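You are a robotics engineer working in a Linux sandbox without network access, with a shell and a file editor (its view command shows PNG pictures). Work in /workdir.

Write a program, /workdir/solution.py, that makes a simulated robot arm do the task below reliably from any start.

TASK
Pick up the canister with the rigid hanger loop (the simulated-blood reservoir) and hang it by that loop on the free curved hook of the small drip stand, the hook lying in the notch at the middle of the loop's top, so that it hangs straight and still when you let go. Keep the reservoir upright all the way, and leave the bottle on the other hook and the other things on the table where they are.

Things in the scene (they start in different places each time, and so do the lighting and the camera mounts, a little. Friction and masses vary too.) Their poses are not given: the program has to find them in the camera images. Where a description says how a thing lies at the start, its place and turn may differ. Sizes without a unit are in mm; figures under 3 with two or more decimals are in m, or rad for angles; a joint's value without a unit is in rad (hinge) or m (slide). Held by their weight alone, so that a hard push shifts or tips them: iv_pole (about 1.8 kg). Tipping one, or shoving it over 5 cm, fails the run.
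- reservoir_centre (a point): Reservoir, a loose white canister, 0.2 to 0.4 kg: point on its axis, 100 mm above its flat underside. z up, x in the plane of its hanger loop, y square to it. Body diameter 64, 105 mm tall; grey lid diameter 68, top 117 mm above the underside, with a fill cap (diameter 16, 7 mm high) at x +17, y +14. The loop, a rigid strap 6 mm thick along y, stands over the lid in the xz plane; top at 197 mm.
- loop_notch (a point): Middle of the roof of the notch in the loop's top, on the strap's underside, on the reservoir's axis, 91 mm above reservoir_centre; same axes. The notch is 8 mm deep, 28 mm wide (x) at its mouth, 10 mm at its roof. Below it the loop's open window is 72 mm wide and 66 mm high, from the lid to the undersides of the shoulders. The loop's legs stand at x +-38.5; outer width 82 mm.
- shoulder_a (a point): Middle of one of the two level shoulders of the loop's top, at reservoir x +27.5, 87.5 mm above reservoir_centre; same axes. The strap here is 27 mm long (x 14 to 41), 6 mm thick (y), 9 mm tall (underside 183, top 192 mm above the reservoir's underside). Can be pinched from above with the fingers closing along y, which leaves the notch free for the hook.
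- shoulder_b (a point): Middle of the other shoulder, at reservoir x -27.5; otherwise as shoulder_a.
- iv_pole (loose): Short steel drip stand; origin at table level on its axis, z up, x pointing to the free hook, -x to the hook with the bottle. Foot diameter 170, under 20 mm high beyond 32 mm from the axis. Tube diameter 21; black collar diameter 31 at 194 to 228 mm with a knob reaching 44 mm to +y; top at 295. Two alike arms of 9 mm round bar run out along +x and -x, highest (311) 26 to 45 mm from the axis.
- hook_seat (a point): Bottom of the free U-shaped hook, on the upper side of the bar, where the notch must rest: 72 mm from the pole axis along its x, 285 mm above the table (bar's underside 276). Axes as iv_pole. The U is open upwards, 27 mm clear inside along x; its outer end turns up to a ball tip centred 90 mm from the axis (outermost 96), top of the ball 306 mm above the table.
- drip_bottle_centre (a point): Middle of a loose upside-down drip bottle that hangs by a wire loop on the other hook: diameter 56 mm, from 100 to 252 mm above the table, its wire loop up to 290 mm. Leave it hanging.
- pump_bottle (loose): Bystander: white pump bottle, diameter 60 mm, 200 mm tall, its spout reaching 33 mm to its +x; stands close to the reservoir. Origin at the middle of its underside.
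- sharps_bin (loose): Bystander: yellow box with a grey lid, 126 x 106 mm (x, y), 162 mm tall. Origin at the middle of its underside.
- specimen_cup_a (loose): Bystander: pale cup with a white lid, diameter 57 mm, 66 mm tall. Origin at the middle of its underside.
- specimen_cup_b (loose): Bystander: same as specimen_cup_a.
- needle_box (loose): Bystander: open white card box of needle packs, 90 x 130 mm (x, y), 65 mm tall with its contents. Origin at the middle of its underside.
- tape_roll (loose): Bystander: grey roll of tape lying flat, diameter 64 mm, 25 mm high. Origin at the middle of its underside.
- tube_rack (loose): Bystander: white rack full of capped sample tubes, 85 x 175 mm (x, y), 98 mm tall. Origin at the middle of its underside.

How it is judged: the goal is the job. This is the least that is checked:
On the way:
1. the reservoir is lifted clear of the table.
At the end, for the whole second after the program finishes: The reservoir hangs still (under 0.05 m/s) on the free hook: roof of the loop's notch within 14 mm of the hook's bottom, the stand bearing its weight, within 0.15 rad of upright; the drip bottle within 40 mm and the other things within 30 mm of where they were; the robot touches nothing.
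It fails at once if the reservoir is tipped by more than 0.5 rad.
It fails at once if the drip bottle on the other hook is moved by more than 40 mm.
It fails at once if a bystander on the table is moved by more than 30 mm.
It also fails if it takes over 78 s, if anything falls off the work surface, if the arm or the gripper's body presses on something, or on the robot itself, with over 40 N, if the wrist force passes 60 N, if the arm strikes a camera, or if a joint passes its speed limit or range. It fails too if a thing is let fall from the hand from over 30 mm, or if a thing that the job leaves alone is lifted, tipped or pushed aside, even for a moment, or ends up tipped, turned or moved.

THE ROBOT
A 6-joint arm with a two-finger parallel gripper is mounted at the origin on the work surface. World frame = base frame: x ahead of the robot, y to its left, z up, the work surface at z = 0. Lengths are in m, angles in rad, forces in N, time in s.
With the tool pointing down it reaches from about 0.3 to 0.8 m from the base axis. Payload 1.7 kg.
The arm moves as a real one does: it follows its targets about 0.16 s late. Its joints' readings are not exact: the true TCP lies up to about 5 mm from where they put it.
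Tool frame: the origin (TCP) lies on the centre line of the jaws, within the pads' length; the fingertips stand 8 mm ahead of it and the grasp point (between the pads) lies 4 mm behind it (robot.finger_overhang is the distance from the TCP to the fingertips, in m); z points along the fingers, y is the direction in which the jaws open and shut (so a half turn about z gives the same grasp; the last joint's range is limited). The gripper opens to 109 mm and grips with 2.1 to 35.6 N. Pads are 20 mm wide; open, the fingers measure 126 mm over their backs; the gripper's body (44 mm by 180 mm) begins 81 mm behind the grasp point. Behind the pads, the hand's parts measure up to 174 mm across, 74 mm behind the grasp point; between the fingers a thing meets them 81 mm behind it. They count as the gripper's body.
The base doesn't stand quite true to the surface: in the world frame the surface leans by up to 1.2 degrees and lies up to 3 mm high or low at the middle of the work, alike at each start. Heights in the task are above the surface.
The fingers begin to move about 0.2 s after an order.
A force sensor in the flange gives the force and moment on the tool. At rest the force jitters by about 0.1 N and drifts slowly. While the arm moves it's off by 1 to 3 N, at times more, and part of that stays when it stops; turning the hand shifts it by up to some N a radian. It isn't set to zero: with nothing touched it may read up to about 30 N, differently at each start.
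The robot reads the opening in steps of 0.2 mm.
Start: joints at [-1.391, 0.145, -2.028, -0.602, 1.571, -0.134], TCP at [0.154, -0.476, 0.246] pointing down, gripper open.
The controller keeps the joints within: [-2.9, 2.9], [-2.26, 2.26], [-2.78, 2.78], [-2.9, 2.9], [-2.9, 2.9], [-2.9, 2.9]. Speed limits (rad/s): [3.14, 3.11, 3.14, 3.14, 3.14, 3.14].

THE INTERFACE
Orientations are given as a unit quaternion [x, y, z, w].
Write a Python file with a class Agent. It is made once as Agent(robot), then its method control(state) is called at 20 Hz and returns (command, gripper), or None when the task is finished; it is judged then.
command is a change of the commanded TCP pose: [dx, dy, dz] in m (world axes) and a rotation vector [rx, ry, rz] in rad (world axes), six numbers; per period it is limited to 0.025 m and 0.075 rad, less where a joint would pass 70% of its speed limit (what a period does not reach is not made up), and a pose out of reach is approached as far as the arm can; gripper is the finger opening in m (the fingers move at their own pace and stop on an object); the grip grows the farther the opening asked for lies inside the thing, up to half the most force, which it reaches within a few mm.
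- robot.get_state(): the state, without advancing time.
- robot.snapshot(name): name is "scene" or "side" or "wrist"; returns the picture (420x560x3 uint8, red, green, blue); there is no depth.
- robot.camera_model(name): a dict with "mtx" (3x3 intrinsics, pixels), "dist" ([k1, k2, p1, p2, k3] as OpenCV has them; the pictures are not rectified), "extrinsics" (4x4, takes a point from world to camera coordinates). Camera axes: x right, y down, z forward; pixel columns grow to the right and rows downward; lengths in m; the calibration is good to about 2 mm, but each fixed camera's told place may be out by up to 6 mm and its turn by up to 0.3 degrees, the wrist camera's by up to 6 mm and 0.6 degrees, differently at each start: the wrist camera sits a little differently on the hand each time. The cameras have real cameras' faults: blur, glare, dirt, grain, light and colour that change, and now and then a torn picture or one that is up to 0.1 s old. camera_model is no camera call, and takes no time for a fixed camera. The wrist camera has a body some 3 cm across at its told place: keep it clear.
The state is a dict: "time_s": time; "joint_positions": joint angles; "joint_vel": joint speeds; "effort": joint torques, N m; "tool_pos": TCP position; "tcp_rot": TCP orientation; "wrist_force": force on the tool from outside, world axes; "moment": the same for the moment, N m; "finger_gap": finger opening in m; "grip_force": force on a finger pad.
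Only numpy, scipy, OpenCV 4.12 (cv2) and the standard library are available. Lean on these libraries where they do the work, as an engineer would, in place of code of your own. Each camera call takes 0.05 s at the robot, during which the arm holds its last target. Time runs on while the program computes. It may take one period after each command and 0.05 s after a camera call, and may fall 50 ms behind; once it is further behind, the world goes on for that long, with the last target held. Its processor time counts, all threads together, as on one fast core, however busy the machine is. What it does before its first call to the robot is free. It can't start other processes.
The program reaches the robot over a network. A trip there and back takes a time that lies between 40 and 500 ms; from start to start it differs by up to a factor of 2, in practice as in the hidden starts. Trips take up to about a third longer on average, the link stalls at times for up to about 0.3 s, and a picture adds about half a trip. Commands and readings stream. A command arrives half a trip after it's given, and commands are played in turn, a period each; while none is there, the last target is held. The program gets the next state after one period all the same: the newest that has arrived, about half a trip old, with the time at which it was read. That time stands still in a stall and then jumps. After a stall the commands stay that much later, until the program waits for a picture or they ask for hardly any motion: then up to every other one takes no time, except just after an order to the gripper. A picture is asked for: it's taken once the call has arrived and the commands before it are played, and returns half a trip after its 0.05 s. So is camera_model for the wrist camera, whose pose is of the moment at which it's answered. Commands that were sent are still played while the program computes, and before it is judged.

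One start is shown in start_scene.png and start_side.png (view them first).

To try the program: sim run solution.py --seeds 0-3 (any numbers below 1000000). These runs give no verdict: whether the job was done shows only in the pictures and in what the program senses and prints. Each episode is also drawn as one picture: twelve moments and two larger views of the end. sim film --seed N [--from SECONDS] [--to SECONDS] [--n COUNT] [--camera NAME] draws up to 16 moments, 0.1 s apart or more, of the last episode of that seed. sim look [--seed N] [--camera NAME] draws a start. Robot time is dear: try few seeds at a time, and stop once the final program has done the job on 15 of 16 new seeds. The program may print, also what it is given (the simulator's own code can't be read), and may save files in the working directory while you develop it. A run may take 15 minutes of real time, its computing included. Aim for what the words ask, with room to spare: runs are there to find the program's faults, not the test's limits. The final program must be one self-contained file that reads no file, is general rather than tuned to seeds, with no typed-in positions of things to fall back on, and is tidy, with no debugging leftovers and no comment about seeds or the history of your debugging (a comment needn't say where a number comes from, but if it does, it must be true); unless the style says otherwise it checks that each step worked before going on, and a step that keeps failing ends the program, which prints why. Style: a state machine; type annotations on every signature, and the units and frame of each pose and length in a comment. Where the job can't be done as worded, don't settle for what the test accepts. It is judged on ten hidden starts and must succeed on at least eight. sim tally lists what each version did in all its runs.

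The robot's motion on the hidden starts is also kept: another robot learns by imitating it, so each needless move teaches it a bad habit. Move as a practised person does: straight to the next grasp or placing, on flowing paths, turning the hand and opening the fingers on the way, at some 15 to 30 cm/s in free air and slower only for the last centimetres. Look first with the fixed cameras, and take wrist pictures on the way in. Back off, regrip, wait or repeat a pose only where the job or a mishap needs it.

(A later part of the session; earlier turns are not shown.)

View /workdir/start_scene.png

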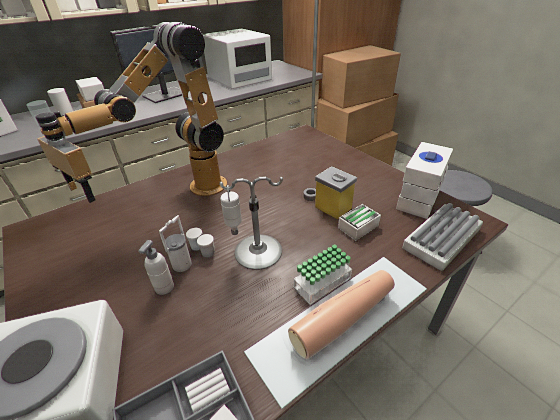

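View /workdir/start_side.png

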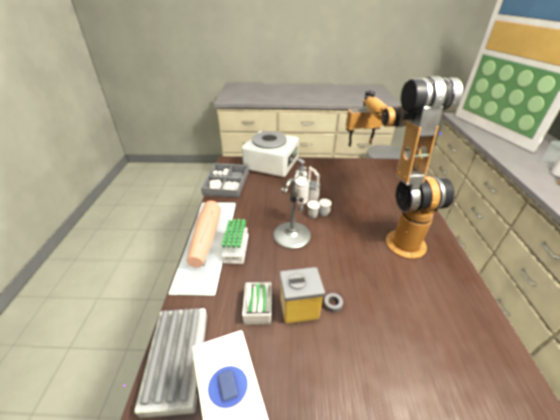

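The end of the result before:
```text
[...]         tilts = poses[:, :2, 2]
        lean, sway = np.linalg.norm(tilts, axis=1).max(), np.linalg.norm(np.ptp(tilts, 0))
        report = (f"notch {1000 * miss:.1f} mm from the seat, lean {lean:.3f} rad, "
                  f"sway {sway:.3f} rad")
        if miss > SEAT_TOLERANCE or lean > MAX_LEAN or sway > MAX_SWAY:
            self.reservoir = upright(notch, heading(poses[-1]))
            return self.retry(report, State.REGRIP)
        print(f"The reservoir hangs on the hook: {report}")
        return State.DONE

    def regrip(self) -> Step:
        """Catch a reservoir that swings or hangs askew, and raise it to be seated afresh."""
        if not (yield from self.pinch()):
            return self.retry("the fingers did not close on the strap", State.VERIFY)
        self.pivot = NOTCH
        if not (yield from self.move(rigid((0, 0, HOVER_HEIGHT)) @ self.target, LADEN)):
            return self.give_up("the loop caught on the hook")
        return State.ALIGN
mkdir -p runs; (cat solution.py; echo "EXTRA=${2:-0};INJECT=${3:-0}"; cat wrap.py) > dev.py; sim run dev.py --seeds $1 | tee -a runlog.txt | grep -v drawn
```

```bash
cd /workdir && sim run solution.py --seeds 6000-6003 | tee -a final2.txt
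```

```text
seed 6000: ran (18.42 s, 0.88 s of it while the program computed)
  peaks (forces smoothed over 0.04 s; joint_speed as a share of its limit): {'wrist_N': 6.79, 'joint_speed': 0.65}
  printed:
    The reservoir hangs on the hook: notch 1.1 mm from the seat, lean 0.011 rad, sway 0.018 rad
seed 6001: ran (16.15 s, 0.88 s of it while the program computed)
  peaks (forces smoothed over 0.04 s; joint_speed as a share of its limit): {'wrist_N': 4.96, 'joint_speed': 0.21}
  printed:
    The reservoir hangs on the hook: notch 1.8 mm from the seat, lean 0.011 rad, sway 0.015 rad
seed 6002: ran (19.22 s, 0.92 s of it while the program computed)
  peaks (forces smoothed over 0.04 s; joint_speed as a share of its limit): {'wrist_N': 4.11, 'joint_speed': 0.26}
  printed:
    The reservoir hangs on the hook: notch 2.0 mm from the seat, lean 0.010 rad, sway 0.010 rad
seed 6003: ran (20.29 s, 0.99 s of it while the program computed)
  peaks (forces smoothed over 0.04 s; joint_speed as a share of its limit): {'wrist_N': 5.2, 'joint_speed': 0.22}
  printed:
    The reservoir hangs on the hook: notch 1.5 mm from the seat, lean 0.036 rad, sway 0.049 rad
seed 6000 drawn, picture: /workdir/pics/film_82_6000.png
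seed 6001 drawn, picture: /workdir/pics/film_82_6001.png
seed 6002 drawn, picture: /workdir/pics/film_82_6002.png
seed 6003 drawn, picture: /workdir/pics/film_82_6003.png
4 run
```

View /workdir/pics/film_82_6000.png

View /workdir/pics/film_82_6003.png

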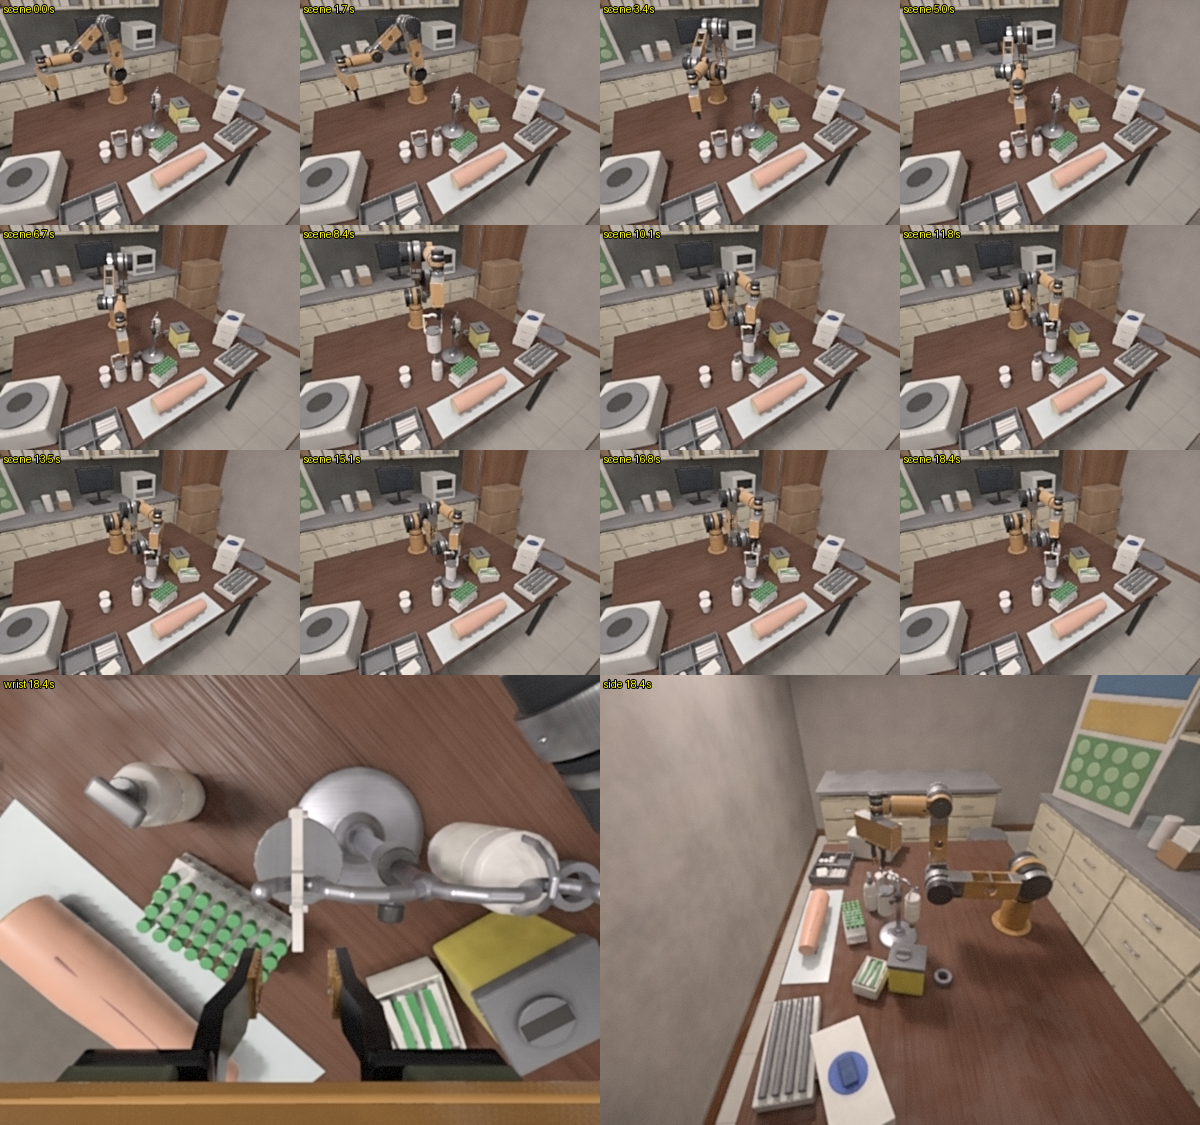

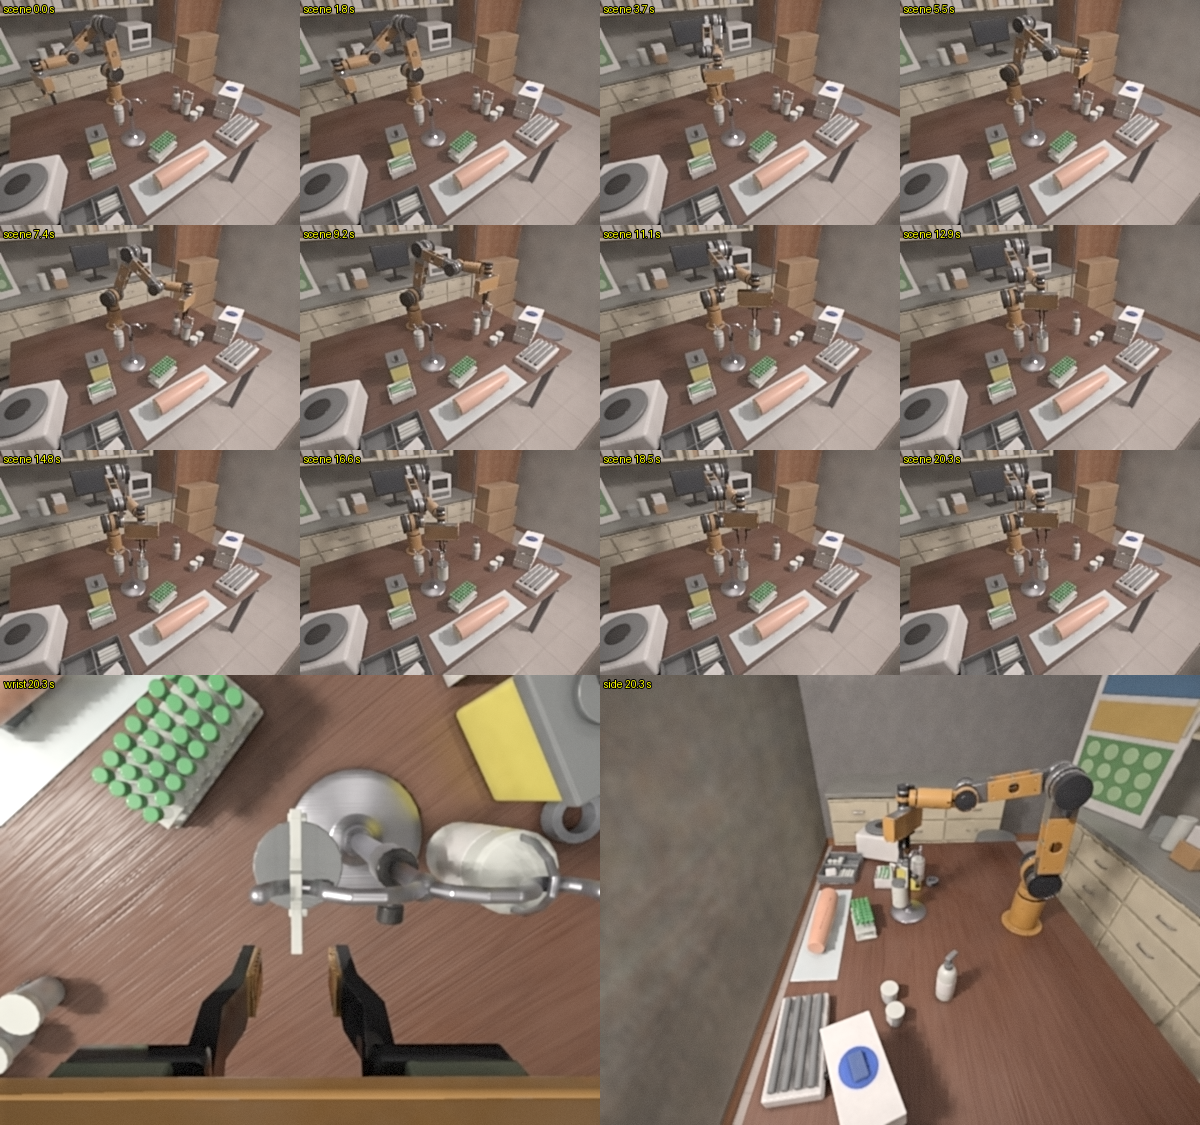

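```bash
cd /workdir && sim film --seed 6000 --from 7 --to 10.5 --n 16 --camera side; cat wrap.py; ls runs | head -50; grep -o "joint_speed': [0-9.]*" runlog.txt | sort | uniq -c; ls *.py
```

```text
picture: /workdir/pics/part_0_6000.png

import pickle as _pk, os as _os, time as _tm
_A=Agent; _fit=fit_pose; _LOG={'fits':[],'pics':[],'log':[]}
def fit_pose(views,outline,guess,pivot,*a):
    t=_tm.process_time(); f=_fit(views,outline,guess,pivot,*a); d=np.linalg.inv(guess)@f.pose
    print('  fit %-17s q %.2f d'%(outline.__name__,f.quality),((apply(d,pivot)-pivot)*1000).round(1),Rotation.from_matrix(d[:3,:3]).as_rotvec().round(3),'%.2fs'%(_tm.process_time()-t))
    _LOG['fits'].append((outline.__name__,len(_LOG['pics'])-1,views[-1].pose,guess,f.pose,f.quality)); return f
class _R:
    def __init__(s,r): s.r=r
    def get_state(s): return s.r.get_state()
    def camera_model(s,n): m=s.r.camera_model(n); _LOG[n+'_m']=m; return m
    def snapshot(s,n): im=s.r.snapshot(n); _LOG['pics'].append((n,im,s.r.get_state())); return im
class Agent(_A):
    def __init__(s,r): np.set_printoptions(suppress=True); super().__init__(_R(r)); s._s=None; s._n=0; s._T=[]
    def control(s,st):
        c=super().control(st) if not s._n else None
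        _LOG['log'].append(dict(st,target=s.target.copy(),S=s.state.name,cg=s.gap))
        if s.state!=s._s: s._s=s.state; s._T.append('%s %.1f'%(s.state.name,st['time_s']))
        if c is None:
            s._n+=1
            if s._n==1:
                print(' '.join(s._T))
                for k in range(EXTRA): s.robot.snapshot('wrist')
                if EXTRA: s.robot.snapshot('scene')
            for k in 'stand bin pumps reservoir held mount hang_turn'.split(): _LOG[k]=getattr(s,k)
            _pk.dump(_LOG,open(f'runs/r{_os.getpid()}.pkl','wb')); print('pid',_os.getpid())
        return c
_seat=_A.seat
def _s2(s):
    r=yield from _seat(s); print('  touch %.1f'%(1000*(s.tool()[2,3]-s.hanging(0,0)[2,3])))
    if INJECT and not hasattr(s,'_i'):
        s._i=1
        for _ in range(14): yield s.command(rigid((0,0,-.0004))@s.target)
        yield from s.hold(.5)
    return r
_A.seat=_s2
_fr=find_reservoirs
def find_reservoirs(v,st,b):
    c=_fr(v,st,b)
    return [standing(find_pumps(v,c[0],st)[0,:2],heading(c[0])+1)]+c if INJECT else c
r10976.pkl
r10977.pkl
r10981.pkl
r10984.pkl
r12687.pkl
r22226.pkl
r22229.pkl
r22230.pkl
r22231.pkl
r26928.pkl
r26929.pkl
r30040.pkl
r30041.pkl
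r30042.pkl
r30043.pkl
r6931.pkl
r6933.pkl
r6934.pkl
      1 joint_speed': 0.22
      2 joint_speed': 0.24
      2 joint_speed': 0.27
      2 joint_speed': 0.28
      2 joint_speed': 0.29
      2 joint_speed': 0.3
      2 joint_speed': 0.32
      1 joint_speed': 0.33
      1 joint_speed': 0.34
      1 joint_speed': 0.35
      1 joint_speed': 0.36
      1 joint_speed': 0.37
ba.py
base.py
dev.py
diff.py
ed.py
fb.py
fine.py
grab.py
plot.py
probe.py
show.py
solution.py
sw.py
t1.py
t10.py
t11.py
t12.py
t13.py
t2.py
t3.py
t4.py
t5.py
t6.py
t7.py
t8.py
t9.py
v1.py
v2.py
v3.py
v4.py
v5.py
v_before.py
vis.py
wrap.py
```

View /workdir/pics/part_0_6000.png

```bash
cd /workdir && cat t9.py; cat base.py | head -40; python3 - <<'E'
import pickle,glob,numpy as np
for f in sorted(glob.glob('runs/r*.pkl')):
    L=pickle.load(open(f,'rb'))['log']
    q=np.array([l['joint_positions'] for l in L]);p=np.array([l['tool_pos'] for l in L])
    i=q[:,2].argmax()
    print(f,q.min(0).round(2),q.max(0).round(2),p[i].round(3),np.hypot(*p[i,:2]).round(3),L[i]['S'])
E
```

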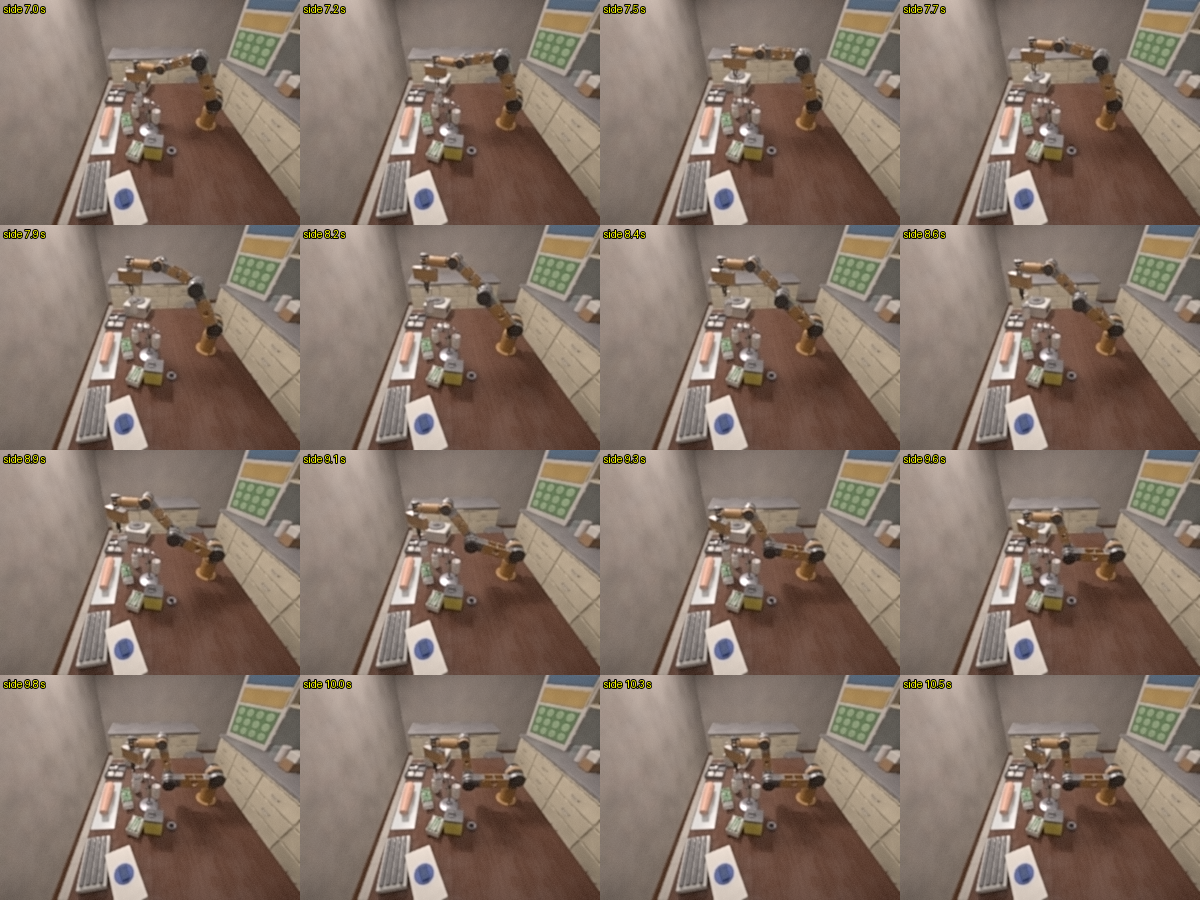

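```text
import pickle,glob,time,sys,os
from multiprocessing import Pool
from solution import *
np.set_printoptions(precision=0,suppress=True,linewidth=200)
D=[pickle.load(open(f,'rb')) for f in sorted(glob.glob('data/[gh]*.pkl'))]
class Rb:
    def __init__(s,d): s.d=d
    def snapshot(s,n): return s.d[n]
    def camera_model(s,n): return s.d[n+'_m']
def one(i):
    d=D[i];a=Agent(Rb(d)); a.reading=d['state']; a.target=a.tool(); a.yaw=heading(a.target); list(a.survey())
    im=np.full((330,320,3),255,np.uint8); P=lambda p:(int(160-p[1]*300),int(270-p[0]*300)); tr=[];C=[]
    for c in a.approach(): tr.append((a.target[:3,3],a.yaw)); C.append(c[0])
    n1=len(tr); a.target=a.reservoir@GRASP; a.pumps=a.pumps[:1]; a.gripping=lambda:True
    for c in a.carry(): tr.append((a.target[:3,3],a.yaw)); C.append(c[0])
    p=np.array([x[0] for x in tr]); y=np.array([x[1] for x in tr]); C=np.array(C); S=posts_at(a.stand,STAND_POSTS)
    h=np.linalg.norm(p[n1:,:2]-p[n1,:2],axis=1); lift=p[n1:,2]-p[n1,2]; r=np.hypot(p[:,0],p[:,1])
    s=f'{i} T {n1/20:.1f} {(len(tr)-n1)/20:.1f} appr '+str(np.array([clearance(p[:n1],y[:n1],HAND_POSTS,a.obstacles()).min(),clearance(p[n1:],y[n1:],HAND_POSTS,S).min()])*1000)+' load stand/pump/bin '+str(np.array([clearance(p[n1:],y[n1:],LOAD_POSTS,o).min() for o in(S,a.pumps,posts_at(a.bin,BIN_POSTS))])*1000)+f' drift@70 {h[lift<.07].max()*1000:.0f} @105 {h[lift<.105].max()*1000:.0f} r {r.min():.2f} {r.max():.2f} z {p[:n1,2].max():.2f} {p[n1:,2].max():.2f} q6 {np.abs(y-np.array([base_turn(q) for q in p])).max():.2f} w {np.abs(C[:,5]).max()*20:.1f} acc {np.linalg.norm(np.diff(C[:,:3],axis=0),axis=1).max()*400:.1f} turn {y[n1]-y[0]:.1f} {y[-1]-y[n1]:.1f}'
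    for o in a.obstacles(): cv2.circle(im,P(o),int(o[2]*300),(0,0,0))
    for k in range(n1,len(p)): cv2.circle(im,P(p[k,:2]+.0265*np.array([np.cos(y[k]),np.sin(y[k])])),10,(230,200,200))
    for k,q in enumerate(p): cv2.circle(im,P(q),1,(0,0,255) if k<n1 else (0,140,0),-1)
    cv2.putText(im,str(i),(3,45),0,.6,(0,0,0)); return s,im[25:235]
R=Pool(4).map(one,range(48)); print('\n'.join(r[0] for r in R))
cv2.imwrite('pics/z.png',np.vstack([np.hstack([r[1] for r in R[i:i+6]]) for i in range(0,48,6)]))
"""Hang the reservoir by its loop on the free hook of the drip stand.

The fixed cameras find things roughly and the wrist camera finds them exactly, both by
matching outlines of known shape to the edges in the pictures. The loop is pinched by one
shoulder, threaded over the hook's tip and lowered until the hook takes the weight.

Units are m, rad, N and s unless a name or comment says otherwise. A pose is a 4x4 matrix
that takes points from a thing's own frame to the table frame, unless its comment names
another frame. The table frame is the world frame levelled to the work surface.
"""
from __future__ import annotations

from collections.abc import Callable, Generator, Sequence
from dataclasses import dataclass
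from enum import Enum, auto
from functools import cached_property
from typing import Any

import cv2
import numpy as np
from scipy.interpolate import BSpline
from scipy.ndimage import uniform_filter1d
from scipy.optimize import differential_evolution, least_squares
from scipy.spatial import KDTree
from scipy.spatial.transform import Rotation

cv2.setNumThreads(1)

Array = np.ndarray
Vector = Sequence[float] | Array
Command = tuple[Array, float]

# ---------------------------------------------------------------- geometry


def rigid(shift: Vector = (0, 0, 0), turn: Vector = (0, 0, 0)) -> Array:
    """Pose from a translation (m) and a rotation vector (rad)."""
    pose = np.eye(4)
    pose[:3, :3] = Rotation.from_rotvec(np.array(turn, float)).as_matrix()
    pose[:3, 3] = shift
runs/r10976.pkl [-1.39 -0.42 -2.36 -0.67  1.57 -0.13] [ 0.39  0.68 -0.93 -0.02  1.58  2.43] [0.716 0.093 0.319] 0.722 CARRY
runs/r10977.pkl [-1.39  0.11 -2.07 -0.67  1.57 -0.32] [ 0.18  0.53 -1.3  -0.18  1.58  1.73] [ 0.645 -0.091  0.319] 0.651 CARRY
runs/r10981.pkl [-1.39  0.09 -2.09 -0.71  1.57 -0.13] [-0.02  0.46 -1.51 -0.19  1.58  1.81] [0.596 0.041 0.32 ] 0.597 THREAD
runs/r10984.pkl [-1.39 -0.47 -2.15 -0.6   1.57 -0.78] [ 0.51  0.64 -1.31 -0.02  1.59  1.37] [0.557 0.352 0.301] 0.659 CARRY
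runs/r12687.pkl [-1.39  0.14 -2.03 -0.6   1.57 -0.13] [-0.03  0.62 -1.05 -0.08  1.58  1.63] [0.7   0.044 0.318] 0.701 THREAD
runs/r22226.pkl [-1.39  0.12 -2.05 -0.65  1.56 -0.46] [-0.13  0.55 -1.17 -0.13  1.58  1.42] [ 0.672 -0.103  0.317] 0.68 CARRY
runs/r22229.pkl [-1.39  0.05 -2.12 -0.82  1.56 -0.13] [-0.01  0.41 -0.9   0.29  1.58  1.7 ] [ 0.567 -0.259  0.457] 0.623 CARRY
runs/r22230.pkl [-1.39 -0.36 -2.44 -0.77  1.57 -0.88] [ 0.36  0.34 -1.45 -0.16  1.59  0.07] [0.572 0.162 0.346] 0.594 DONE
runs/r22231.pkl [-1.39  0.1  -2.06 -0.75  1.57 -0.93] [ 0.06  0.41 -1.35 -0.17  1.58  0.79] [0.634 0.013 0.326] 0.634 CARRY
runs/r26928.pkl [-1.39 -0.36 -2.44 -0.73  1.52 -0.13] [ 0.53  0.74 -0.84  0.01  1.59  1.89] [0.736 0.014 0.317] 0.736 CARRY
runs/r26929.pkl [-1.39 -0.37 -2.44 -0.84  1.57 -0.13] [ 0.65  0.62 -1.05 -0.06  1.6   1.22] [ 0.702 -0.     0.318] 0.702 THREAD
runs/r30040.pkl [-1.39 -0.37 -2.43 -0.79  1.57 -0.13] [ 0.68  0.63 -1.04  0.19  1.59  1.92] [ 0.692 -0.133  0.317] 0.704 SIGHT_HOOK
runs/r30041.pkl [-1.39  0.04 -2.21 -0.85  1.56 -0.13] [-0.31  0.52 -1.21 -0.11  1.57  2.42] [ 0.643 -0.188  0.317] 0.67 THREAD
runs/r30042.pkl [-1.39 -0.42 -2.18 -0.84  1.57 -1.35] [ 0.17  0.24 -1.75 -0.12  1.58  0.38] [0.507 0.146 0.322] 0.528 THREAD
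runs/r30043.pkl [-1.39 -0.36 -2.44 -0.61  1.57 -0.13] [ 0.72  0.71 -1.15 -0.14  1.59  1.94] [0.484 0.494 0.305] 0.691 CARRY
runs/r6931.pkl [-1.39 -0.35 -2.43 -0.65  1.57 -0.95] [ 0.47  0.53 -1.18 -0.13  1.59  0.42] [0.574 0.356 0.323] 0.676 CARRY
runs/r6933.pkl [-1.39  0.04 -2.11 -0.8   1.56 -0.13] [ 0.24  0.33 -1.62 -0.25  1.59  1.76] [0.532 0.201 0.322] 0.569 THREAD
runs/r6934.pkl [-1.39 -0.47 -2.13 -0.75  1.57 -0.13] [ 0.68  0.37 -1.76 -0.05  1.59  1.77] [0.402 0.343 0.318] 0.528 CARRY
```

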